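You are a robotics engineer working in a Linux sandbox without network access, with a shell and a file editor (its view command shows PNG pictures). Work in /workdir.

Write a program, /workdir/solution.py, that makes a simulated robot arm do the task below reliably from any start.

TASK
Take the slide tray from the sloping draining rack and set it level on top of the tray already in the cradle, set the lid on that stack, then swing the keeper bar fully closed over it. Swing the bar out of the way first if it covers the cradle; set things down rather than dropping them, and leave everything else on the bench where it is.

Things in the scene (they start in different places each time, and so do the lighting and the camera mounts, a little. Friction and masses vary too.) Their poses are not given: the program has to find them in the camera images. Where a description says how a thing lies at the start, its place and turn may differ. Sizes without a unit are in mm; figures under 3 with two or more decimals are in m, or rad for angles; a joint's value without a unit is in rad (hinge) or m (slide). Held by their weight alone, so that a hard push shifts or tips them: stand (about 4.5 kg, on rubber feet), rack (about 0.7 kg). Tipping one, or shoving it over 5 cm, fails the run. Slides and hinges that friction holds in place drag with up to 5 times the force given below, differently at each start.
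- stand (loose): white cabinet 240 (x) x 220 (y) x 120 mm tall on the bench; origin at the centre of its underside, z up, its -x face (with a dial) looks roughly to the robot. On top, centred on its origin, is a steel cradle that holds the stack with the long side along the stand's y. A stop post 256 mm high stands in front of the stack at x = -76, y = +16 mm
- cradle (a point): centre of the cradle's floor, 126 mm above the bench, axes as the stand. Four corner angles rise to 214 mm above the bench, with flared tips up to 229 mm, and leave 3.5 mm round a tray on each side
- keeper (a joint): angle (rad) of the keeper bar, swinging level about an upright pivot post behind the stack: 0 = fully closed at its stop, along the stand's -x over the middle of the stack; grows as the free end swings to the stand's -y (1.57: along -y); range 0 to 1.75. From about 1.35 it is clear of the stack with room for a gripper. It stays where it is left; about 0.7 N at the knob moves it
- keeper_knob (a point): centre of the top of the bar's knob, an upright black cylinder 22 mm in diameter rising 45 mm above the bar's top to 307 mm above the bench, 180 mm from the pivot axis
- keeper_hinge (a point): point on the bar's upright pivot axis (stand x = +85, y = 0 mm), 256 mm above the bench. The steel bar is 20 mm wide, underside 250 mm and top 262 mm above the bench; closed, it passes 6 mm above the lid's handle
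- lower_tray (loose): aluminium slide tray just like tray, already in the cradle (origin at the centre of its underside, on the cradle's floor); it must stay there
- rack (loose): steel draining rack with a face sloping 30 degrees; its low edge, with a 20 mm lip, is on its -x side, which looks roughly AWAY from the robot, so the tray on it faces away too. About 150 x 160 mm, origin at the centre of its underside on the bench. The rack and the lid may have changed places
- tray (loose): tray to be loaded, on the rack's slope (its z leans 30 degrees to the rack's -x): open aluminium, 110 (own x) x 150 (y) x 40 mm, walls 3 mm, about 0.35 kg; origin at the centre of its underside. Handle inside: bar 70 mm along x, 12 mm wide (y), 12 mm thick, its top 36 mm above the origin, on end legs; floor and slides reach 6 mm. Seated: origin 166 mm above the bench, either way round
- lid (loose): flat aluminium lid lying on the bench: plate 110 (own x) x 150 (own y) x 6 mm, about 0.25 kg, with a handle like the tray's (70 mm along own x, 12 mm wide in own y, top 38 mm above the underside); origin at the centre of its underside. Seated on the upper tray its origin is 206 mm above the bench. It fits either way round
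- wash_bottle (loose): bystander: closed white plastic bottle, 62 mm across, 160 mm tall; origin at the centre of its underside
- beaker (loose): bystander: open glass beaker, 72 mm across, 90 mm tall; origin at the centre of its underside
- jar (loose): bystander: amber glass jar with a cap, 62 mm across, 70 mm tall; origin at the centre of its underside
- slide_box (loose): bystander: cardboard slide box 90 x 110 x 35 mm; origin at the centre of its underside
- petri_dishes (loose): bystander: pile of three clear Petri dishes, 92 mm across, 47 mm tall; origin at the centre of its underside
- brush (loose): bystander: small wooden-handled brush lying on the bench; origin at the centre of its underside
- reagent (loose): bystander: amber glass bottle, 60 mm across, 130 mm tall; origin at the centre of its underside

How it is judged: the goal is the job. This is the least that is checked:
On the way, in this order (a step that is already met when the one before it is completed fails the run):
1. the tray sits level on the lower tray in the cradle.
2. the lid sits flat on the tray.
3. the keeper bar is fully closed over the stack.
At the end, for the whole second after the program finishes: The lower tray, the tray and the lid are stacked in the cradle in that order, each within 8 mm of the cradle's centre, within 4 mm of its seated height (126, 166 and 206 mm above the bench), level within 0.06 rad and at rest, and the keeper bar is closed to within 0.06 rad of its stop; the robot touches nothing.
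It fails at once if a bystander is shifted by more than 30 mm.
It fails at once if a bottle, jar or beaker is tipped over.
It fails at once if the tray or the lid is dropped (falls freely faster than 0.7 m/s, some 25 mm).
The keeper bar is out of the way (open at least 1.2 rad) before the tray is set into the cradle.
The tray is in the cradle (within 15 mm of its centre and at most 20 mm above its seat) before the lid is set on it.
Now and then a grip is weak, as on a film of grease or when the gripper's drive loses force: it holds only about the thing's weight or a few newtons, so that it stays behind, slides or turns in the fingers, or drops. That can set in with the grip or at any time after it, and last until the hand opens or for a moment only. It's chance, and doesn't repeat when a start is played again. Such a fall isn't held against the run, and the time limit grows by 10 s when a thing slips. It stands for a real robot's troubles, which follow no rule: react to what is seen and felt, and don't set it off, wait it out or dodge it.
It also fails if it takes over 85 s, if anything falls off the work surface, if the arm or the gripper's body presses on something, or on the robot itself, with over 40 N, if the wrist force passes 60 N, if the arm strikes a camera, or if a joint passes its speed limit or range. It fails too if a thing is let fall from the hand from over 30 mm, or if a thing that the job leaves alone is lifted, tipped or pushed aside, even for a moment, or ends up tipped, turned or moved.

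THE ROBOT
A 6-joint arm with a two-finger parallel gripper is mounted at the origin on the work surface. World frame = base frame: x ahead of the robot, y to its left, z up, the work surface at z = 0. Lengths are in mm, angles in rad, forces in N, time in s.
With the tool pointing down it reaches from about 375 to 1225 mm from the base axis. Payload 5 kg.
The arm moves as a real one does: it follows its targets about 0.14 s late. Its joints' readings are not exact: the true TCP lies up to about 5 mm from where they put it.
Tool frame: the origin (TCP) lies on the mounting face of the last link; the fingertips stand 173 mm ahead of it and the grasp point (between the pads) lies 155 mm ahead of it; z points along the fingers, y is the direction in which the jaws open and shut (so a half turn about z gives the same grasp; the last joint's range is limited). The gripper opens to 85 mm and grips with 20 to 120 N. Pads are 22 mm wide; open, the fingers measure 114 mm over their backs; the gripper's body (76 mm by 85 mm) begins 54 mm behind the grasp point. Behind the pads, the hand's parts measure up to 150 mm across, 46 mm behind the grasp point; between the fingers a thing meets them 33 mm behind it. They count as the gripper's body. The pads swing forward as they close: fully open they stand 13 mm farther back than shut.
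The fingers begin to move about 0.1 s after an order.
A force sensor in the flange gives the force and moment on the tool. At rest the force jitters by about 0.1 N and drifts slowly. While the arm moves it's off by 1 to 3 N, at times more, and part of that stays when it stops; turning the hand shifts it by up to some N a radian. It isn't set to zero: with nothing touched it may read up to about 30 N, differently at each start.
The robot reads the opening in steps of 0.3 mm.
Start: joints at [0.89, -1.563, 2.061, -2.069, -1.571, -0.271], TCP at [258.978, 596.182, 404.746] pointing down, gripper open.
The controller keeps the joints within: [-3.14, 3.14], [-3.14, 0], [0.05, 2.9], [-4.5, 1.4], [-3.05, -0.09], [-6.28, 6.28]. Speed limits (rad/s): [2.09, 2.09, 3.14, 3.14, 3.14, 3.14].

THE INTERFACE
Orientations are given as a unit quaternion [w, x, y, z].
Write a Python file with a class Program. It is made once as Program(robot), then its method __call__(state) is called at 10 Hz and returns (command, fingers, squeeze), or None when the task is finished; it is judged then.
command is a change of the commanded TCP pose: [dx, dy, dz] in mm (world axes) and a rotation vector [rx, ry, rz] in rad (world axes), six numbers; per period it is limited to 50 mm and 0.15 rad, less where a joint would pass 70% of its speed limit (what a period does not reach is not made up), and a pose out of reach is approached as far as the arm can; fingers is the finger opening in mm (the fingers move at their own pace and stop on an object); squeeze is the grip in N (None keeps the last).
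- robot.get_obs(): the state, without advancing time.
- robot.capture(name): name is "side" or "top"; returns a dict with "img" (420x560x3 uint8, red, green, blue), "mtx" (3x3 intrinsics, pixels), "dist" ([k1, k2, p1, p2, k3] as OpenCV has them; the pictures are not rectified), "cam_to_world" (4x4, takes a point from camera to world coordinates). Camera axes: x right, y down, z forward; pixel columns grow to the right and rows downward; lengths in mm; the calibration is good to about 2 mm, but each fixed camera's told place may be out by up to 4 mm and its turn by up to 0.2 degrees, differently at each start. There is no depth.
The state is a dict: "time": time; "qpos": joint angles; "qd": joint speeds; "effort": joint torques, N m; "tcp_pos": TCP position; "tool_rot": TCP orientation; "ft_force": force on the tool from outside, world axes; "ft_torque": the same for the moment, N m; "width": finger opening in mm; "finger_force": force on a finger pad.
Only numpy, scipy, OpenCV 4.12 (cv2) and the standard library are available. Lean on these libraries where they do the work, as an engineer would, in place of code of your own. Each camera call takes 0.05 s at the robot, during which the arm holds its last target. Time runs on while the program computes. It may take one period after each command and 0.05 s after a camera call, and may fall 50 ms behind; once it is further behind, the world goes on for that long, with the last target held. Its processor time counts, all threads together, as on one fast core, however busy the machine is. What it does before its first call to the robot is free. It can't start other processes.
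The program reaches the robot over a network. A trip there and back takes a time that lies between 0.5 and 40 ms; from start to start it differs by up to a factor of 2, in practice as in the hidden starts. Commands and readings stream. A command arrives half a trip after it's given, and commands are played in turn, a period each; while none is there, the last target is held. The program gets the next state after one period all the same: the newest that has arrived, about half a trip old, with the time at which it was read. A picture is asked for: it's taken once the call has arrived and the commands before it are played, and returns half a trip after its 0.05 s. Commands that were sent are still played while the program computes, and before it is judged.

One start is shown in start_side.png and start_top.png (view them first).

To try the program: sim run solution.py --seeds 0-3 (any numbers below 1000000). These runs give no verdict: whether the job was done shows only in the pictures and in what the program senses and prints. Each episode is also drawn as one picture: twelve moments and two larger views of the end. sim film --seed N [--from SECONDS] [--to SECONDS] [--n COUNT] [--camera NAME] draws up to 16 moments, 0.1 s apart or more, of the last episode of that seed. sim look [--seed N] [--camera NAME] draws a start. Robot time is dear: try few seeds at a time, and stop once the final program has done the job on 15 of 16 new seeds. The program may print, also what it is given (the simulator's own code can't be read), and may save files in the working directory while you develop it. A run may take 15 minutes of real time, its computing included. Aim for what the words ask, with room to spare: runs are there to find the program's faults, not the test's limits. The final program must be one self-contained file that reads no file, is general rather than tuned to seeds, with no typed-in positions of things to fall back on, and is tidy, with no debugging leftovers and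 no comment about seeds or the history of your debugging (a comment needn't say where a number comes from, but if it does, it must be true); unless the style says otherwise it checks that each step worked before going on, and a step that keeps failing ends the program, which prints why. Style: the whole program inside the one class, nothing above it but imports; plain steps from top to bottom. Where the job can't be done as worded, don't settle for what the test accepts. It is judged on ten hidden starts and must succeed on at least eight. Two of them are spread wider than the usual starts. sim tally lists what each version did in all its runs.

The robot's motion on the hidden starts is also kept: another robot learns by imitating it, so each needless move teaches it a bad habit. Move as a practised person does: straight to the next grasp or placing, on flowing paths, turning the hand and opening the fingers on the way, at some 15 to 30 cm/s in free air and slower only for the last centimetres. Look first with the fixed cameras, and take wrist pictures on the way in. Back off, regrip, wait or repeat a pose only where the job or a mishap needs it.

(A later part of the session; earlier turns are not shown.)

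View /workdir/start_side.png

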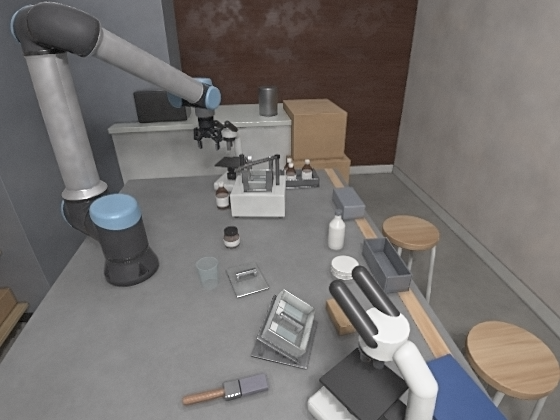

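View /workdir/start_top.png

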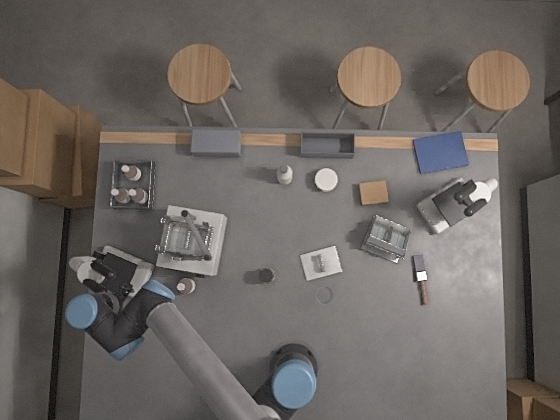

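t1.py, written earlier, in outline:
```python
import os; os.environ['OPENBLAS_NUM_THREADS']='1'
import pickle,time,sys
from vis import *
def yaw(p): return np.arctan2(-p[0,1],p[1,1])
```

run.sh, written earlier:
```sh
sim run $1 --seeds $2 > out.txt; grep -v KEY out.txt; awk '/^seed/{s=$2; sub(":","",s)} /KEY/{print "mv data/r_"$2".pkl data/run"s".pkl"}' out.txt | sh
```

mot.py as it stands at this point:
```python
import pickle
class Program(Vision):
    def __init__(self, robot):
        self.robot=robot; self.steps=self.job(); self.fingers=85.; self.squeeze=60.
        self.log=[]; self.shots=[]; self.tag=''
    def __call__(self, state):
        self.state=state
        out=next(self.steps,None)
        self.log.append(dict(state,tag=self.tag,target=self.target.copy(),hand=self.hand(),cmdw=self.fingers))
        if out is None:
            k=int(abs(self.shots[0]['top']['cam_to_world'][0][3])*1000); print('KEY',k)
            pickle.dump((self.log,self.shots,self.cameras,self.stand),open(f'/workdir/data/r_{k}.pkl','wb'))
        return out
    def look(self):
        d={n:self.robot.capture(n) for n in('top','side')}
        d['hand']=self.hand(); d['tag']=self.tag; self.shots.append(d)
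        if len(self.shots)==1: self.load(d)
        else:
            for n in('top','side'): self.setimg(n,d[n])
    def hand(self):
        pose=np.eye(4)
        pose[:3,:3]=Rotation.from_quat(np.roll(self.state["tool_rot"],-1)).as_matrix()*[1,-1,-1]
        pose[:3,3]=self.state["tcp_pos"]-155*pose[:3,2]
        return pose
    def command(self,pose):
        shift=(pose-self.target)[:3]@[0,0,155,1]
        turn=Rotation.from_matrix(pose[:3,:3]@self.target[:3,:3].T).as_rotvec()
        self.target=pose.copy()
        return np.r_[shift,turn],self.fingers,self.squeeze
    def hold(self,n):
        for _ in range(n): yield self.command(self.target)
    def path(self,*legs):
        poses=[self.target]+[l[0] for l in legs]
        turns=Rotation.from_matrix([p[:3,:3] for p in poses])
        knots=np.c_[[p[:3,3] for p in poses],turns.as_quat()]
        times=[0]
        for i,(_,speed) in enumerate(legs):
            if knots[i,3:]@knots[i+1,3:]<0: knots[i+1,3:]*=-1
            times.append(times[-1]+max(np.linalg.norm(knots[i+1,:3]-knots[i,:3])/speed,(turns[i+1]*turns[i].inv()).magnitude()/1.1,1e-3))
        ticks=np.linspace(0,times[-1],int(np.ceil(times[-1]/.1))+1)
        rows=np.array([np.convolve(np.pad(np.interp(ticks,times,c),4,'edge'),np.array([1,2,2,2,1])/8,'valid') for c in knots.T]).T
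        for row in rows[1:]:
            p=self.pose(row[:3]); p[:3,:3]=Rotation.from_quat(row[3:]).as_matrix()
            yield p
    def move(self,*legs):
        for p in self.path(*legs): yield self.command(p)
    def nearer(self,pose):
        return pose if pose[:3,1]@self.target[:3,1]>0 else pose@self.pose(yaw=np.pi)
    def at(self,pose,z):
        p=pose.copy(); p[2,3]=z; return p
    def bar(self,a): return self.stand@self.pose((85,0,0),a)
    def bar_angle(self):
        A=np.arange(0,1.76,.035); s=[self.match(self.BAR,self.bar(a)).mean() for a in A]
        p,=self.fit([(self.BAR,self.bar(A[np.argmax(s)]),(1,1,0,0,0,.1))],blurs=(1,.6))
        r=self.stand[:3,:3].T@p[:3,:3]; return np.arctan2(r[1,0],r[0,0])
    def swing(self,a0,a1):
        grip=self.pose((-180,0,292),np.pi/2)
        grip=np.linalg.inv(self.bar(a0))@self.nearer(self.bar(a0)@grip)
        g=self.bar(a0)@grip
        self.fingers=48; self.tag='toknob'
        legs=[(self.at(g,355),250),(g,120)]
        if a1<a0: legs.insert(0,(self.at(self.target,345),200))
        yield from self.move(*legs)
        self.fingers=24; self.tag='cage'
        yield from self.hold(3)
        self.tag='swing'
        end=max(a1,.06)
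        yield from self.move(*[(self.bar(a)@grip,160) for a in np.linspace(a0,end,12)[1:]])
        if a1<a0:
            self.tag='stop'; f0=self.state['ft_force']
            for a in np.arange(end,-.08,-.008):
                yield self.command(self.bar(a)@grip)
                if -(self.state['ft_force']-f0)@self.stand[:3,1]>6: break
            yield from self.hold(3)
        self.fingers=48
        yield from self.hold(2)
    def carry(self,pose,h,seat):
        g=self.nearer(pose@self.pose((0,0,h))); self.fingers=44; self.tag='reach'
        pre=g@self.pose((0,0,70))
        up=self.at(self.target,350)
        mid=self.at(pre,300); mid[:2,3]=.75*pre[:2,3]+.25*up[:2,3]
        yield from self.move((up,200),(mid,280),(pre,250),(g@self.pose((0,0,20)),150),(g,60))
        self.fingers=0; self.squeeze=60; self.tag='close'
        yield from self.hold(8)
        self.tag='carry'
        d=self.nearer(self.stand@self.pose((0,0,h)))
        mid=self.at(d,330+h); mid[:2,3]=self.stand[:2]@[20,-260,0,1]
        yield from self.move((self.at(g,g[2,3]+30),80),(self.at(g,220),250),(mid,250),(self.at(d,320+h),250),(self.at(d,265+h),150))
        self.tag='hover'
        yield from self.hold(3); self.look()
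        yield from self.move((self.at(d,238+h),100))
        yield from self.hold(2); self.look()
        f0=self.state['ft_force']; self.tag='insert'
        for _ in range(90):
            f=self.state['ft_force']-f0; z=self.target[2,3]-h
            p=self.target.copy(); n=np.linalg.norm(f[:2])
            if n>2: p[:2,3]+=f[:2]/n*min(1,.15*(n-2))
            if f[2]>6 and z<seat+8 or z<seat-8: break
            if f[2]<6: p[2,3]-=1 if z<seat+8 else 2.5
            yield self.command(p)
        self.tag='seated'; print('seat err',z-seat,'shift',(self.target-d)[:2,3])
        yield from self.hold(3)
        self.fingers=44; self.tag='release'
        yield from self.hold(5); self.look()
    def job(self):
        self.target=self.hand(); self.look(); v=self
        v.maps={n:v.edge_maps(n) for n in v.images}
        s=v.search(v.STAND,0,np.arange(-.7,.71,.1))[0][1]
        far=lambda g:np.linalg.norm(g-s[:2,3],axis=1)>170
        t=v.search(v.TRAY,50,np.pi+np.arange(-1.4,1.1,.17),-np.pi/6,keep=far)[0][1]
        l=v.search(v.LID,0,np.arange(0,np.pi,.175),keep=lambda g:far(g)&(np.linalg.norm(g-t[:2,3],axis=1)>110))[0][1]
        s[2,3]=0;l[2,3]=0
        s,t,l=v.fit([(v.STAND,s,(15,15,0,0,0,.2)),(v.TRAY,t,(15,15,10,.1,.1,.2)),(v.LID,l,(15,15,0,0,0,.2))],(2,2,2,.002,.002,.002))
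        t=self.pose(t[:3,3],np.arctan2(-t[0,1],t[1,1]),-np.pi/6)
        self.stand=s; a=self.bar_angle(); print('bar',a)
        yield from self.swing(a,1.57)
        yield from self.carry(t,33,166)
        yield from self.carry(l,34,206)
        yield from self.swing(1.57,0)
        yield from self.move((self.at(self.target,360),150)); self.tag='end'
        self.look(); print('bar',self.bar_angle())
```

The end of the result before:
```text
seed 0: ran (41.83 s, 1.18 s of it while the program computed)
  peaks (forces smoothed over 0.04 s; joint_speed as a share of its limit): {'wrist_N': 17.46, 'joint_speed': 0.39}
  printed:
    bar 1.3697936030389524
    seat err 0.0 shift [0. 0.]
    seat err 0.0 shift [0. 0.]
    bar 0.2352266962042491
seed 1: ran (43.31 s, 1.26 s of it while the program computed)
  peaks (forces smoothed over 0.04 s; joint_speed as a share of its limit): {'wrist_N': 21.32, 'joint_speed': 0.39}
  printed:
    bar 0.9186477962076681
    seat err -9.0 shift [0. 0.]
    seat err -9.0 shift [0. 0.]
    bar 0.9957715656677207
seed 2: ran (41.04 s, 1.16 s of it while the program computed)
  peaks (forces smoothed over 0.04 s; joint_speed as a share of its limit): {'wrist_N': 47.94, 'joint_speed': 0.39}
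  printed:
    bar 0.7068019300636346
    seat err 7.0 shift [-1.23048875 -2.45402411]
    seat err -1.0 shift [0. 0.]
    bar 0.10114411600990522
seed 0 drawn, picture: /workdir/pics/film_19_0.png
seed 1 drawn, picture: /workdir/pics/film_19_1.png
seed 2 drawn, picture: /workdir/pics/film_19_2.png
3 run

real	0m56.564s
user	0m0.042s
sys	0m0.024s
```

```bash
cd /workdir; cat > lg.py <<'E'
import pickle,sys,numpy as np
np.set_printoptions(precision=1,suppress=True,linewidth=200,floatmode='fixed',sign=' ')
log,shots,cams,S=pickle.load(open(f'data/run{sys.argv[1]}.pkl','rb'))
f0=log[0]['ft_force']; I=np.linalg.inv(S)
for l in log:
    a=sys.argv[2:]
    if l['tag'] in a or (a[0][0].isdigit() and float(a[0])<=l['time']<=float(a[1])):
        print(f"{l['time']:.2f} {l['tag']:7s}",(I@l['target'])[:3,3],(I@l['hand'])[:3,3],(l['ft_force']-f0)@S[:3,:3],f"w{l['width']:.1f} g{l['finger_force']:.0f}")
E
python3 lg.py 2 cage swing close insert seated release stop; python3 lg.py 1 cage swing close | head -50
```

View /workdir/pics/film_19_1.png

```text
4.38 cage    [ -51.9 -116.9  292.0] [ -52.0 -116.9  295.9] [ 0.2  1.6  0.1] w47.9 g0
4.48 cage    [ -51.9 -116.9  292.0] [ -52.0 -116.9  293.1] [-0.1  2.0  0.4] w47.9 g0
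4.58 cage    [ -51.9 -116.9  292.0] [ -51.9 -116.9  292.2] [-0.1  2.2  0.9] w37.3 g0
4.68 swing   [ -50.6 -118.3  292.0] [ -52.1 -117.2  292.1] [-10.2  -9.0  13.4] w24.6 g7
4.78 swing   [ -46.5 -122.4  292.0] [ -51.9 -117.3  292.2] [-11.2  -5.9  10.4] w24.3 g7
4.88 swing   [ -39.4 -129.0  292.0] [ -51.1 -118.2  292.2] [-13.2  -5.8  11.9] w24.3 g8
4.98 swing   [ -29.1 -137.8  292.0] [ -48.1 -121.4  292.1] [-17.2  -8.9  11.9] w24.3 g10
5.08 swing   [ -16.8 -147.1  292.0] [ -42.3 -126.8  292.1] [-14.8  -7.5   9.8] w24.3 g9
5.18 swing   [  -3.7 -155.3  292.0] [ -33.4 -134.4  292.1] [-14.1  -8.4   9.0] w24.3 g8
5.28 swing   [  10.0 -162.4  292.0] [ -22.2 -143.2  292.1] [-12.9  -8.4   8.8] w24.3 g8
5.38 swing   [  24.3 -168.3  292.0] [  -9.6 -151.7  292.1] [-11.9  -8.5   6.4] w24.3 g7
5.48 swing   [  39.1 -172.9  292.0] [   3.8 -159.3  292.2] [-11.2  -8.7   6.4] w24.3 g7
5.58 swing   [  54.1 -176.2  292.0] [  17.8 -165.8  292.2] [-11.1  -9.1   6.2] w24.3 g7
5.68 swing   [  67.5 -178.4  292.0] [  32.4 -171.0  292.2] [ -7.9 -10.5   4.5] w24.3 g7
5.78 swing   [  77.1 -179.5  292.0] [  47.2 -175.0  292.2] [-7.3 -9.4  4.7] w24.3 g6
5.88 swing   [  82.9 -179.9  292.0] [  61.0 -177.6  292.2] [-4.8 -7.6  2.8] w23.9 g5
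5.98 swing   [  84.9 -180.0  292.0] [  72.0 -179.1  292.1] [-4.5 -2.4  2.0] w23.9 g2
6.08 swing   [  84.9 -180.0  292.0] [  79.5 -179.7  292.0] [-2.7  1.5 -0.2] w23.9 g0
6.18 swing   [  84.9 -180.0  292.0] [  83.3 -179.9  292.0] [-1.8  2.8 -0.1] w23.9 g0
8.88 close   [ 159.6 -219.1   77.0] [ 160.5 -219.0   78.7] [-1.5  2.5 -0.2] w44.1 g0
8.98 close   [ 159.6 -219.1   77.0] [ 159.8 -219.1   77.5] [-1.3  2.6 -0.1] w44.1 g0
9.08 close   [ 159.6 -219.1   77.0] [ 159.7 -219.1   77.1] [-1.4  2.8 -0.3] w33.2 g0
9.18 close   [ 159.6 -219.1   77.0] [ 159.6 -219.1   77.0] [-1.4  2.6 -0.2] w18.1 g0
9.28 close   [ 159.6 -219.1   77.0] [ 159.8 -219.1   77.2] [-0.8  2.5  1.5] w10.9 g60
9.38 close   [ 159.6 -219.1   77.0] [ 159.8 -219.1   77.2] [-1.2  2.7  2.1] w10.9 g61
9.48 close   [ 159.6 -219.1   77.0] [ 159.8 -219.1   77.2] [-1.3  3.0  2.0] w10.9 g61
9.58 close   [ 159.6 -219.1   77.0] [ 159.8 -219.1   77.2] [-0.9  3.0  2.0] w10.9 g61
14.53 insert  [   0.0    0.0  268.5] [   0.4    0.5  272.3] [-9.8  9.3 15.1] w10.9 g88
14.76 insert  [   0.0    0.0  266.0] [   0.4    0.5  272.0] [-9.7  9.2 14.8] w10.9 g88
14.86 insert  [   0.0    0.0  263.5] [   0.5    0.6  270.6] [-10.0   9.5  16.8] w10.9 g90
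14.96 insert  [   0.0    0.0  261.0] [   0.5    0.6  268.3] [-10.1   7.8  14.9] w10.9 g94
15.06 insert  [ -0.2  -0.2 258.5] [   0.4    0.4  265.7] [-12.3   6.6  13.8] w10.9 g96
15.16 insert  [ -0.2  -0.5 256.0] [ -0.0   0.1 262.5] [-10.0   4.9  -1.1] w10.9 g82
15.26 insert  [  0.5  -1.3 253.5] [ -0.6  -0.2 259.2] [-3.8  3.1 -3.7] w10.9 g74
15.36 insert  [  1.2  -1.9 251.0] [ -0.5  -0.5 256.7] [-3.0  3.4 -3.1] w10.9 g74
15.46 insert  [  2.0  -2.6 248.5] [ -0.0  -1.0 254.2] [-2.8  3.0 -2.9] w10.9 g74
15.56 insert  [  2.6  -3.3 246.0] [  0.6  -1.7 251.7] [-4.0  3.0 -3.0] w10.9 g74
15.66 insert  [  3.1  -3.9 243.5] [  1.2  -2.3 249.2] [-5.7  3.3 -2.4] w10.9 g73
15.76 insert  [  2.6  -4.0 241.0] [  1.8  -2.8 246.8] [-14.9   9.1   9.4] w10.9 g72
15.86 insert  [  1.6  -3.9 241.0] [  2.6  -2.9 245.4] [-25.7  10.1  33.9] w10.9 g74
15.96 insert  [  1.9  -3.9 238.5] [  2.4  -3.4 242.4] [-5.6  9.2  0.3] w10.9 g61
16.06 insert  [  2.2  -3.9 236.0] [  1.8  -3.5 241.1] [-6.0 10.1  1.9] w10.9 g62
16.16 insert  [  2.2  -3.9 233.5] [  1.6  -3.5 239.4] [-10.0   7.4   5.7] w10.9 g62
16.26 insert  [  2.6  -4.5 231.0] [  1.9  -3.6 237.1] [-6.4  3.4  3.3] w10.9 g62
16.36 insert  [  2.4  -5.3 228.5] [  2.1  -3.8 234.8] [-11.5   2.1   8.8] w10.9 g63
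16.46 insert  [  1.4  -5.7 226.0] [  2.1  -4.0 232.4] [-21.5   4.7  14.6] w10.9 g64
16.56 insert  [  0.4  -5.7 223.5] [  1.8  -4.5 229.9] [-19.8   8.6  14.0] w10.9 g65
16.66 insert  [ -0.4  -5.3 221.0] [  1.5  -4.7 227.7] [-17.1  13.3  14.9] w10.9 g66
16.76 insert  [ -0.7  -4.8 218.5] [  0.9  -4.7 225.5] [-12.9  13.7  14.3] w10.9 g66
16.86 insert  [ -0.7  -4.8 216.0] [  0.4  -4.6 223.1] [-9.8 11.4 13.5] w10.9 g67
16.96 insert  [ -0.7  -4.8 213.5] [ -0.0  -4.4 220.6] [-8.8  8.1 12.9] w10.9 g68
17.06 insert  [ -1.6  -5.3 213.5] [  0.1  -4.2 218.8] [-25.1   1.4  45.0] w10.9 g73
17.16 insert  [ -1.5  -4.5 211.0] [ -0.6  -4.1 215.7] [-8.7 16.6 13.5] w10.9 g68
17.26 insert  [ -1.0  -3.6 208.5] [ -0.7  -4.1 214.8] [-5.2 17.8 15.9] w10.9 g68
17.36 insert  [ -0.7  -2.7 206.0] [ -0.6  -3.6 213.4] [-6.6 18.9 21.0] w10.9 g69
17.46 seated  [ -0.7  -2.7 206.0] [ -0.2  -2.8 211.3] [-7.4 18.7 22.2] w10.9 g72
17.56 seated  [ -0.7  -2.7 206.0] [  0.0  -2.0 209.0] [-6.2 16.9 20.7] w10.9 g74
17.66 seated  [ -0.7  -2.7 206.0] [  0.2  -1.8 207.9] [-3.9 15.4 17.9] w10.9 g74
17.76 release [ -0.7  -2.7 206.0] [  0.2  -1.7 207.6] [-4.2 15.6 19.3] w10.9 g74
17.86 release [ -0.7  -2.7 206.0] [  0.2  -1.7 207.6] [-4.9 15.2 19.6] w10.9 g74
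17.96 release [ -0.7  -2.7 206.0] [ -0.5  -2.4 206.5] [-2.1  2.0 -0.3] w21.5 g0
18.06 release [ -0.7  -2.7 206.0] [ -0.7  -2.6 206.0] [-1.8  2.5  0.3] w36.6 g0
18.16 release [ -0.7  -2.7 206.0] [ -0.7  -2.7 206.0] [-1.3  2.5  0.5] w44.1 g0
22.59 close   [   6.1 -529.4   34.0] [   6.0 -529.4   36.0] [-0.7  1.3 -0.3] w44.1 g0
22.69 close   [   6.1 -529.4   34.0] [   6.0 -529.4   34.6] [-0.7  1.6 -0.3] w44.1 g0
22.79 close   [   6.1 -529.4   34.0] [   6.0 -529.4   34.1] [-1.0  1.5  0.4] w33.2 g0
22.89 close   [   6.1 -529.4   34.0] [   6.1 -529.5   34.0] [-0.4  1.9  0.5] w18.1 g0
22.99 close   [   6.1 -529.4   34.0] [   6.2 -529.6   34.2] [-0.5  2.1  3.3] w10.9 g60
23.09 close   [   6.1 -529.4   34.0] [   6.2 -529.6   34.2] [-0.6  2.2  3.5] w10.9 g60
23.19 close   [   6.1 -529.4   34.0] [   6.2 -529.6   34.2] [-0.7  2.2  3.6] w10.9 g60
23.29 close   [   6.1 -529.4   34.0] [   6.2 -529.6   34.2] [-0.7  2.2  3.8] w10.9 g60
28.82 insert  [   0.0    0.0  269.5] [ -0.2  -0.1 271.9] [-1.4  2.3 -1.6] w10.6 g63
29.07 insert  [   0.0    0.0  267.0] [ -0.1  -0.0 271.7] [-1.2  2.3 -1.1] w10.6 g63
29.17 insert  [   0.0    0.0  264.5] [ -0.1  -0.0 270.2] [-1.6  2.2 -1.2] w10.6 g63
29.27 insert  [   0.0    0.0  262.0] [ -0.1  -0.0 267.9] [-1.8  2.0 -1.5] w10.6 g63
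29.37 insert  [   0.0    0.0  259.5] [ -0.1  -0.0 265.4] [-1.8  2.4 -1.4] w10.6 g63
29.47 insert  [   0.0    0.0  257.0] [ -0.1  -0.0 262.9] [-1.6  2.1 -1.3] w10.6 g63
29.57 insert  [   0.0    0.0  254.5] [ -0.1  -0.0 260.4] [-2.1  2.4 -1.8] w10.6 g63
29.67 insert  [   0.0    0.0  252.0] [ -0.1  -0.0 257.9] [-2.0  2.2 -1.7] w10.6 g63
29.77 insert  [   0.0    0.0  249.5] [ -0.1  -0.0 255.4] [-2.4  2.3 -1.8] w10.6 g63
29.87 insert  [   0.0    0.0  247.0] [ -0.1  -0.0 252.9] [-2.4  1.9 -2.0] w10.6 g63
29.97 insert  [   0.0    0.0  246.0] [ -0.1  -0.0 250.4] [-2.3  1.8 -1.5] w10.6 g63
30.07 insert  [   0.0    0.0  245.0] [ -0.1  -0.0 248.0] [-1.5  2.4 -2.3] w10.6 g63
30.17 insert  [   0.0    0.0  244.0] [ -0.2  -0.1 246.4] [-2.0  2.6 -1.7] w10.6 g63
30.27 insert  [   0.0    0.0  243.0] [ -0.1  -0.0 245.3] [-2.1  2.5 -1.7] w10.6 g63
30.37 insert  [   0.0    0.0  242.0] [ -0.1  -0.0 244.3] [-1.9  2.6 -1.6] w10.6 g63
30.47 insert  [   0.0    0.0  241.0] [ -0.1  -0.0 243.3] [-2.0  2.2 -1.6] w10.6 g63
30.57 insert  [   0.0    0.0  240.0] [ -0.1  -0.0 242.4] [-2.2  2.0 -0.3] w10.6 g64
30.67 insert  [   0.0    0.0  239.0] [   0.0    0.0  241.5] [-2.8  2.1  2.2] w10.6 g64
30.77 seated  [   0.0    0.0  239.0] [   0.4    0.2  241.1] [-4.5  1.5 14.1] w10.6 g66
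30.87 seated  [   0.0    0.0  239.0] [   0.9    0.3  240.9] [-6.8  0.8 22.6] w10.6 g67
30.97 seated  [   0.0    0.0  239.0] [   1.1    0.4  240.9] [-8.7 -0.2 25.4] w10.6 g67
31.07 release [   0.0    0.0  239.0] [   1.1    0.4  240.9] [-8.9  0.0 25.4] w10.6 g67
31.17 release [   0.0    0.0  239.0] [   1.1    0.4  240.9] [-8.7 -0.1 25.6] w10.6 g67
31.27 release [   0.0    0.0  239.0] [   0.2    0.1  239.5] [-1.6  2.5 -0.5] w21.5 g0
31.37 release [   0.0    0.0  239.0] [   0.0    0.0  239.0] [-1.7  2.7  0.3] w36.6 g0
31.47 release [   0.0    0.0  239.0] [   0.0    0.0  239.0] [-1.4  2.8  0.1] w44.1 g0
34.00 cage    [  84.9 -180.0  292.0] [  84.8 -180.0  295.9] [-1.9  2.1 -0.3] w47.9 g0
34.10 cage    [  84.9 -180.0  292.0] [  84.8 -180.0  293.0] [-1.4  2.9 -0.1] w47.9 g0
34.20 cage    [  84.9 -180.0  292.0] [  84.8 -180.0  292.2] [-1.6  2.4 -0.2] w37.3 g0
34.30 swing   [  82.9 -179.9  292.0] [  84.8 -180.0  292.0] [-1.6  2.4 -0.1] w24.3 g0
34.40 swing   [  76.9 -179.3  292.0] [  84.7 -180.0  292.0] [-1.3  2.5  0.1] w23.9 g0
34.50 swing   [  67.0 -178.1  292.0] [  83.3 -179.9  292.0] [-1.0  2.3 -0.2] w23.9 g0
34.60 swing   [  53.3 -175.8  292.0] [  78.9 -179.5  292.0] [-1.4  2.7  0.4] w23.9 g0
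34.70 swing   [  37.8 -172.3  292.0] [  70.7 -178.5  292.0] [-0.8  2.2 -1.1] w23.9 g0
34.80 swing   [  22.7 -167.5  292.0] [  58.8 -176.7  292.0] [ 0.4  1.7  0.3] w23.9 g0
34.90 swing   [   8.1 -161.3  292.0] [  44.7 -173.8  292.2] [ 0.3 -1.7 -1.4] w23.9 g2
35.00 swing   [  -5.9 -153.8  292.0] [  29.7 -169.5  292.2] [-0.4 -2.1 -0.3] w23.9 g2
35.10 swing   [ -19.2 -145.1  292.0] [  14.9 -163.9  292.2] [ 0.6 -2.4 -0.7] w23.9 g2
35.20 swing   [ -31.6 -135.3  292.0] [   0.7 -157.0  292.2] [-0.0 -1.7 -0.1] w23.9 g2
35.30 swing   [ -43.2 -124.4  292.0] [ -12.8 -148.8  292.2] [ 0.1 -2.1  0.1] w23.9 g2
35.40 swing   [ -53.7 -112.6  292.0] [ -25.6 -139.5  292.2] [-0.9 -1.7  2.2] w23.9 g2
35.50 swing   [-63.1 -99.8 292.0] [ -37.6 -129.1  292.2] [-0.3 -2.3  1.4] w23.9 g2
35.60 swing   [-71.4 -86.3 292.0] [ -48.5 -117.7  292.2] [-0.1 -2.9  2.0] w23.9 g2
35.70 swing   [-78.5 -72.1 292.0] [ -58.4 -105.4  292.2] [-1.2 -3.2  2.0] w23.9 g2
35.80 swing   [-84.2 -57.3 292.0] [-67.2 -92.3 292.2] [-0.0 -2.7  2.4] w23.9 g1
35.90 swing   [-88.7 -42.1 292.0] [-74.8 -78.4 292.1] [-0.3 -2.3  1.0] w23.9 g1
36.00 swing   [-91.7 -28.5 292.0] [-81.2 -63.9 292.0] [-0.5 -2.5  1.9] w23.9 g1
36.10 swing   [-93.5 -18.7 292.0] [-86.2 -49.1 292.0] [-1.6 -1.9 -0.3] w23.9 g1
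36.20 swing   [-94.4 -12.8 292.0] [-90.0 -35.2 291.9] [-1.6 -2.0 -0.1] w23.9 g1
36.30 swing   [-94.7 -10.8 292.0] [-92.5 -23.9 291.9] [-0.6  0.5 -0.5] w23.9 g0
36.40 stop    [-94.7 -10.8 292.0] [-93.8 -16.3 292.0] [-0.3  0.3 -0.7] w23.9 g0
36.50 stop    [-94.8  -9.4 292.0] [-94.4 -12.4 292.1] [ 0.0  0.4 -0.2] w23.9 g0
36.60 stop    [-94.8  -7.9 292.0] [-94.6 -11.0 292.0] [ 0.5 -0.5 -0.4] w23.9 g0
36.70 stop    [-94.9  -6.5 292.0] [-94.7  -9.9 292.0] [ 0.4 -0.1  0.5] w23.9 g0
36.80 stop    [-94.9  -5.0 292.0] [-94.8  -8.5 292.0] [ 0.5  0.1 -0.3] w23.9 g0
36.90 stop    [-95.0  -3.6 292.0] [-94.9  -7.1 292.0] [ 0.2 -0.1 -0.4] w23.9 g0
37.00 stop    [-95.0  -2.2 292.0] [-94.9  -5.7 292.0] [ 0.3  0.3 -0.0] w23.9 g0
37.10 stop    [-95.0  -0.7 292.0] [-94.9  -4.3 292.0] [ 0.5 -0.1  0.2] w23.9 g0
37.20 stop    [-95.0   0.7 292.0] [-95.0  -2.8 292.0] [ 0.3 -0.2 -0.3] w23.9 g0
37.30 stop    [-95.0   2.2 292.0] [-95.0  -1.4 292.0] [ 0.2 -0.0  0.1] w23.9 g0
37.40 stop    [-95.0   3.6 292.0] [-95.0   0.1 292.0] [-0.1  0.6  0.1] w23.9 g0
37.50 stop    [-94.9   5.0 292.0] [-95.0   1.5 292.0] [ 0.3 -0.3 -0.1] w23.9 g0
37.60 stop    [-94.9   6.5 292.0] [-95.0   3.0 292.0] [ 0.7 -0.4  0.4] w23.9 g0
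37.70 stop    [-94.8   7.9 292.0] [-94.9   4.4 292.0] [ 0.3 -0.5  0.3] w23.9 g0
37.80 stop    [-94.8   9.4 292.0] [-94.9   5.8 292.0] [ 0.5 -0.2  0.5] w23.9 g0
37.90 stop    [-94.7  10.8 292.0] [-94.8   7.3 292.0] [ 0.2 -0.3  1.0] w23.9 g0
38.00 stop    [-94.6  12.2 292.0] [-94.8   8.7 292.0] [-0.2 -0.3  0.5] w23.9 g0
38.10 stop    [-94.5  13.7 292.0] [-94.7  10.1 292.0] [ 0.2 -0.7 -0.5] w23.9 g0
38.20 stop    [-94.5  13.7 292.0] [-94.6  11.6 292.0] [-0.1 -0.2 -0.7] w23.9 g0
38.30 stop    [-94.5  13.7 292.0] [-94.5  12.9 292.0] [-0.3 -0.4 -0.3] w23.9 g0
38.40 stop    [-94.5  13.7 292.0] [-94.5  13.5 292.0] [ 0.1 -0.4  0.0] w23.9 g0
38.50 stop    [-94.5  13.7 292.0] [-94.5  13.6 292.0] [-0.2 -0.5 -0.0] w23.9 g0
38.60 stop    [-94.5  13.7 292.0] [-94.5  13.7 292.0] [-0.2 -0.2  0.0] w23.9 g0
38.70 stop    [-94.5  13.7 293.7] [-94.5  13.7 292.0] [-0.3 -0.5  0.1] w34.9 g0
38.80 stop    [-94.5  13.7 298.8] [-94.5  13.7 292.1] [-0.1 -0.1 -0.3] w47.5 g0
38.90 stop    [-94.5  13.7 307.3] [-94.5  13.6 293.3] [-0.4 -0.1 -0.5] w47.9 g0
39.00 stop    [-94.5  13.7 319.2] [-94.6  13.6 297.0] [-0.1  0.2 -1.0] w47.9 g0
39.10 stop    [-94.5  13.7 332.8] [-94.6  13.6 304.0] [ 0.4 -0.1 -1.8] w47.9 g0
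39.20 stop    [-94.5  13.7 344.7] [-94.5  13.7 314.3] [-0.1 -0.1 -0.8] w47.9 g0
39.30 stop    [-94.5  13.7 353.2] [-94.4  13.7 326.8] [-0.1 -0.4 -0.8] w47.9 g0
39.40 stop    [-94.5  13.7 358.3] [-94.3  13.7 339.0] [-0.0  0.0  0.2] w47.9 g0
39.50 stop    [-94.5  13.7 360.0] [-94.3  13.7 348.9] [-0.1 -0.3 -0.1] w47.9 g0
4.18 cage    [ -24.2 -143.1  292.0] [ -24.3 -143.1  295.9] [ 2.5  7.4 -0.2] w47.9 g0
4.28 cage    [ -24.2 -143.1  292.0] [ -24.3 -143.1  293.0] [ 2.3  7.8 -0.3] w47.9 g0
4.38 cage    [ -24.2 -143.1  292.0] [ -24.3 -143.1  292.2] [ 2.2  7.9 -0.2] w37.3 g0
4.48 swing   [ -22.7 -144.1  292.0] [ -24.3 -143.4  292.1] [-6.2 -4.7 10.4] w24.6 g7
4.58 swing   [ -18.1 -147.1  292.0] [ -24.2 -143.6  292.2] [-6.8 -2.5  8.2] w24.3 g7
4.68 swing   [ -10.3 -151.9  292.0] [ -23.2 -144.3  292.2] [-8.0 -3.6  8.6] w24.3 g8
4.78 swing   [   0.8 -158.0  292.0] [ -19.8 -146.7  292.2] [-10.4  -7.2  10.5] w24.3 g10
4.88 swing   [  14.0 -164.4  292.0] [ -13.4 -150.6  292.2] [-8.4 -5.3  7.9] w24.3 g8
4.98 swing   [  27.6 -169.6  292.0] [  -3.8 -156.0  292.2] [-8.3 -5.8  7.6] w24.3 g8
5.08 swing   [  41.6 -173.7  292.0] [   8.3 -162.0  292.2] [-6.7 -3.9  5.8] w24.3 g8
5.18 swing   [  55.8 -176.7  292.0] [  21.5 -167.6  292.2] [-5.2 -4.5  5.6] w24.3 g7
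5.28 swing   [  68.5 -178.5  292.0] [  35.3 -172.2  292.2] [-4.6 -4.7  3.4] w24.3 g7
5.38 swing   [  77.6 -179.5  292.0] [  49.4 -175.7  292.3] [-3.4 -4.3  2.7] w24.3 g7
5.48 swing   [  83.0 -179.9  292.0] [  62.5 -178.2  292.3] [-1.9 -2.8  2.9] w24.3 g7
5.58 swing   [  84.9 -180.0  292.0] [  72.9 -179.6  292.2] [-1.1 -1.0  2.6] w24.3 g6
5.68 swing   [  84.9 -180.0  292.0] [  80.0 -180.2  292.3] [-0.7  1.2  2.5] w23.9 g5
5.78 swing   [  84.9 -180.0  292.0] [  83.6 -180.4  292.3] [-0.5  1.5  2.9] w23.9 g4
9.28 close   [  75.9 -633.7   74.3] [  76.9 -633.7   76.0] [ 2.1 10.6 -2.1] w44.1 g0
9.38 close   [  75.9 -633.7   74.3] [  76.2 -633.7   74.7] [ 1.6 10.3 -2.0] w44.1 g0
9.48 close   [  75.9 -633.7   74.3] [  75.9 -633.7   74.4] [ 2.1 10.3 -1.8] w33.2 g0
9.58 close   [  75.9 -633.7   74.3] [  76.0 -633.8   74.4] [ 2.1  9.4 -1.4] w18.1 g0
9.68 close   [  75.9 -633.7   74.3] [  76.1 -633.8   74.5] [  2.9  10.4   0.7] w10.9 g60
9.78 close   [  75.9 -633.7   74.3] [  76.1 -633.8   74.5] [  3.2  10.5   1.0] w10.9 g60
9.88 close   [  75.9 -633.7   74.3] [  76.1 -633.8   74.5] [  3.0  10.5   1.2] w10.9 g60
9.98 close   [  75.9 -633.7   74.3] [  76.0 -633.8   74.4] [  2.9  10.4   0.1] w11.6 g29
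24.68 close   [  31.9 -326.5   34.0] [  31.8 -326.4   36.0] [-0.8 11.1 -0.2] w44.1 g0
24.77 close   [  31.9 -326.5   34.0] [  31.8 -326.5   34.5] [-0.6 10.9  0.3] w44.1 g0
24.88 close   [  31.9 -326.5   34.0] [  31.8 -326.5   34.1] [-1.1 10.8  0.3] w33.2 g0
24.98 close   [  31.9 -326.5   34.0] [  31.9 -326.5   34.1] [-0.6  9.9  0.4] w18.1 g0
25.07 close   [  31.9 -326.5   34.0] [  32.1 -326.5   34.2] [-0.5 11.0  4.1] w10.9 g60
25.18 close   [  31.9 -326.5   34.0] [  32.1 -326.5   34.2] [-0.7 11.1  3.9] w10.9 g60
25.27 close   [  31.9 -326.5   34.0] [  32.1 -326.5   34.2] [-1.0 10.8  4.0] w10.9 g60
25.38 close   [  31.9 -326.5   34.0] [  32.1 -326.5   34.2] [-1.1 10.9  3.6] w10.9 g60
36.27 cage    [  84.9 -180.0  292.0] [  84.8 -180.0  296.0] [-0.6 10.6  0.2] w47.9 g0
36.37 cage    [  84.9 -180.0  292.0] [  84.8 -180.0  293.1] [-0.3  9.9  0.2] w47.9 g0
36.47 cage    [  84.9 -180.0  292.0] [  84.8 -180.0  292.2] [-0.3 10.1  0.3] w37.3 g0
36.57 swing   [  82.9 -179.9  292.0] [  84.9 -180.2  292.1] [ 0.0 -1.5  4.8] w24.3 g5
36.67 swing   [  76.9 -179.3  292.0] [  84.9 -180.5  292.2] [ 1.0  1.4  2.2] w23.9 g4
36.77 swing   [  67.0 -178.1  292.0] [  83.5 -180.4  292.2] [ 2.1  1.4  1.9] w23.9 g4
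36.87 swing   [  53.3 -175.8  292.0] [  79.1 -180.0  292.3] [ 1.6 -0.7  2.3] w23.9 g5
36.97 swing   [  37.8 -172.3  292.0] [  70.9 -179.2  292.2] [ 0.7 -2.7  2.8] w23.9 g7
37.07 swing   [  22.7 -167.5  292.0] [  59.0 -177.5  292.2] [-0.2 -5.5  2.0] w23.9 g8
37.17 swing   [   8.1 -161.3  292.0] [  44.6 -174.4  292.2] [-0.5 -4.1  2.4] w23.9 g7
37.27 swing   [  -5.9 -153.8  292.0] [  29.6 -169.9  292.2] [-1.3 -1.4  2.6] w23.9 g6
37.37 swing   [ -19.2 -145.1  292.0] [  14.8 -164.1  292.1] [ 0.2  2.8  1.7] w23.9 g4
37.47 swing   [ -31.6 -135.3  292.0] [   0.6 -157.1  292.1] [ 1.4  4.3  1.1] w23.9 g2
37.57 swing   [ -43.2 -124.4  292.0] [ -13.0 -148.8  292.1] [ 2.6  7.7  0.4] w23.9 g0
37.67 swing   [ -53.7 -112.6  292.0] [ -25.7 -139.4  292.1] [ 2.6  7.3  0.2] w23.9 g0
37.77 swing   [-63.1 -99.8 292.0] [ -37.7 -129.0  292.1] [ 2.9  6.2 -0.4] w23.9 g0
37.87 swing   [-71.4 -86.3 292.0] [ -48.7 -117.6  292.0] [ 3.0  5.4  0.2] w23.9 g0
```

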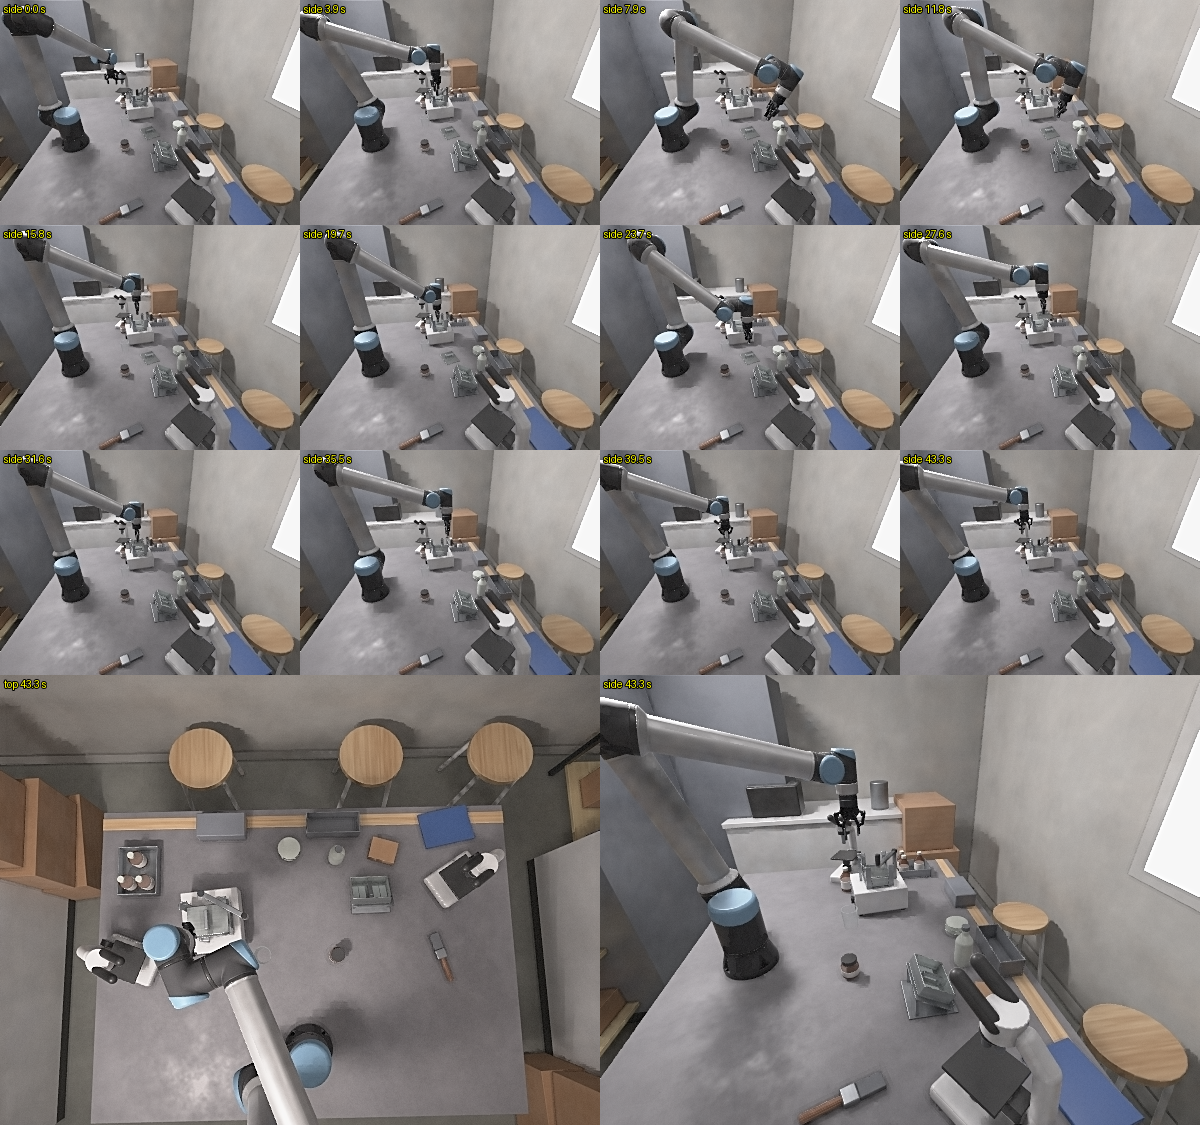

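```bash
cd /workdir; python3 lg.py 1 9.8 11.2; sed -i 's|self.pose((-180,0,292),np.pi/2)|self.pose((-180,0,292))|' mot.py; cat vis.py mot.py > dev.py; sh run.sh dev.py 2-6
cat > t2.py <<'E'
from t1 import *
rows=[]
for i in map(int,sys.argv[1:]):
    log,shots,cams,S=pickle.load(open(f'data/run{i}.pkl','rb')); v=Vision(); row=[]
    for k,sh,h in((1,v.TRAY,33),(4,v.LID,34)):
        d=shots[k]; v.load(d); v.cameras=dict(cams)
        p=d['hand']@v.pose((0,0,-h))
        q,=v.fit([(sh,p,(5,5,5,.01,.1,.02))]); print(i,k,v.parts[0],v.match(sh,q))
        row+=[draw(v,d,sh,q,n) for n in('top','side')]
        d=shots[k+2]; v.load(d); v.cameras=dict(cams)
        row+=[draw(v,d,sh,S@v.pose((0,0,166 if k==1 else 206)),'side')]
    rows.append(np.hstack(row))
cv2.imwrite('pics/h.png',np.vstack(rows)[...,::-1])
E
python3 t2.py 2 3 4 5 6
```

View /workdir/pics/h.png

```text
9.88 close   [  75.9 -633.7   74.3] [  76.1 -633.8   74.5] [  3.0  10.5   1.2] w10.9 g60
9.98 close   [  75.9 -633.7   74.3] [  76.0 -633.8   74.4] [  2.9  10.4   0.1] w11.6 g29
10.08 carry   [  75.9 -633.7   75.3] [  76.0 -633.8   74.4] [  2.9  10.1   0.3] w11.6 g29
10.18 carry   [  75.9 -633.7   78.2] [  76.0 -633.8   74.5] [ 3.3  9.9 -2.9] w11.6 g28
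10.28 carry   [  75.9 -633.7   83.2] [  75.8 -633.7   74.9] [ 2.4  9.8 -4.5] w11.6 g28
10.38 carry   [  75.9 -633.7   90.6] [  75.7 -633.6   77.1] [ 2.0 10.0 -4.4] w11.6 g26
10.48 carry   [  75.9 -633.7  101.5] [  75.7 -633.6   81.1] [ 2.4 10.5 -4.0] w11.6 g24
10.58 carry   [  75.9 -633.7  116.7] [  75.7 -633.6   87.5] [ 2.1 10.9 -4.8] w11.6 g20
10.68 carry   [  75.9 -633.7  136.0] [  75.7 -633.6   97.0] [ 1.1  9.9 -4.9] w10.9 g28
10.78 carry   [  75.9 -633.7  159.2] [  75.7 -633.6  110.3] [ 2.5 11.3 -3.3] w4.8 g0
10.88 carry   [  75.7 -632.2  182.8] [  75.9 -633.7  127.9] [ 2.1  9.7 -3.4] w0.0 g0
10.98 carry   [  74.8 -626.2  203.4] [  76.0 -633.6  149.1] [ 2.2  9.7 -2.1] w0.0 g0
11.08 carry   [  73.0 -614.5  220.0] [  75.9 -632.6  172.0] [ 0.9  9.4 -1.0] w0.0 g0
11.18 carry   [  70.4 -597.0  232.6] [  75.4 -628.3  193.6] [ 2.1  9.4 -1.5] w0.0 g0
seed 2: stopped at 18.07 s: the force at the wrist passed 60 N (18.07 s, 1.45 s of it while the program computed)
  peaks (forces smoothed over 0.04 s; joint_speed as a share of its limit): {'wrist_N': 61.4, 'joint_speed': 0.36}
  printed:
    bar 0.7068019300636346
seed 3: ran (44.98 s, 1.45 s of it while the program computed)
  peaks (forces smoothed over 0.04 s; joint_speed as a share of its limit): {'wrist_N': 26.63, 'joint_speed': 0.49}
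  printed:
    bar 1.2168480574394245
    seat err -9.0 shift [0. 0.]
    seat err 0.0 shift [0. 0.]
    bar -0.004231677463107089
seed 4: ran (43.16 s, 1.38 s of it while the program computed)
  peaks (forces smoothed over 0.04 s; joint_speed as a share of its limit): {'wrist_N': 25.53, 'joint_speed': 0.52}
  printed:
    bar 0.5220558187553759
    seat err -5.0 shift [0. 0.]
    seat err 0.0 shift [0. 0.]
    bar 0.04391774441430934
seed 5: ran (42.6 s, 1.44 s of it while the program computed)
  peaks (forces smoothed over 0.04 s; joint_speed as a share of its limit): {'wrist_N': 22.35, 'joint_speed': 0.43}
  printed:
    bar 0.909054037831724
    seat err 1.0 shift [0. 0.]
    seat err 0.0 shift [0. 0.]
    bar -0.014793425066065128
seed 6: ran (47.57 s, 1.38 s of it while the program computed)
  peaks (forces smoothed over 0.04 s; joint_speed as a share of its limit): {'wrist_N': 26.0, 'joint_speed': 0.44}
  printed:
    bar 1.382975932217949
    seat err 42.0 shift [ 1.222408   -0.73751521]
    seat err -1.0 shift [0. 0.]
    bar -0.0012420574748964487
seed 2 drawn, picture: /workdir/pics/film_24_2.png
seed 3 drawn, picture: /workdir/pics/film_24_3.png
seed 4 drawn, picture: /workdir/pics/film_24_4.png
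seed 5 drawn, picture: /workdir/pics/film_24_5.png
seed 6 drawn, picture: /workdir/pics/film_24_6.png
5 run
2 1 [-2.54  4.04  1.56 -0.01  0.01 -0.01] [0.39 0.76]
2 4 [-5.1   9.17  2.99 -0.    0.01 -0.  ] [0.47 0.86]
3 1 [ 0.25  0.12  4.35  0.    0.08 -0.01] [0.59 0.73]
3 4 [-2.48 -0.87 -3.21  0.   -0.03 -0.01] [0.59 0.64]
4 1 [0.28 2.79 3.16 0.   0.01 0.  ] [0.48 0.73]
4 4 [ 1.33 -0.61 -4.07  0.    0.   -0.  ] [0.51 0.74]
5 1 [ 9.71 -2.45  0.54  0.    0.09  0.01] [0.48 0.64]
5 4 [-0.59 -0.26  1.08 -0.   -0.01 -0.01] [0.48 0.72]
6 1 [ 0.65 -7.94  2.95 -0.   -0.06 -0.01] [0.54 0.7 ]
6 4 [ 2.78  1.76  3.38 -0.    0.    0.  ] [0.63 0.64]
```

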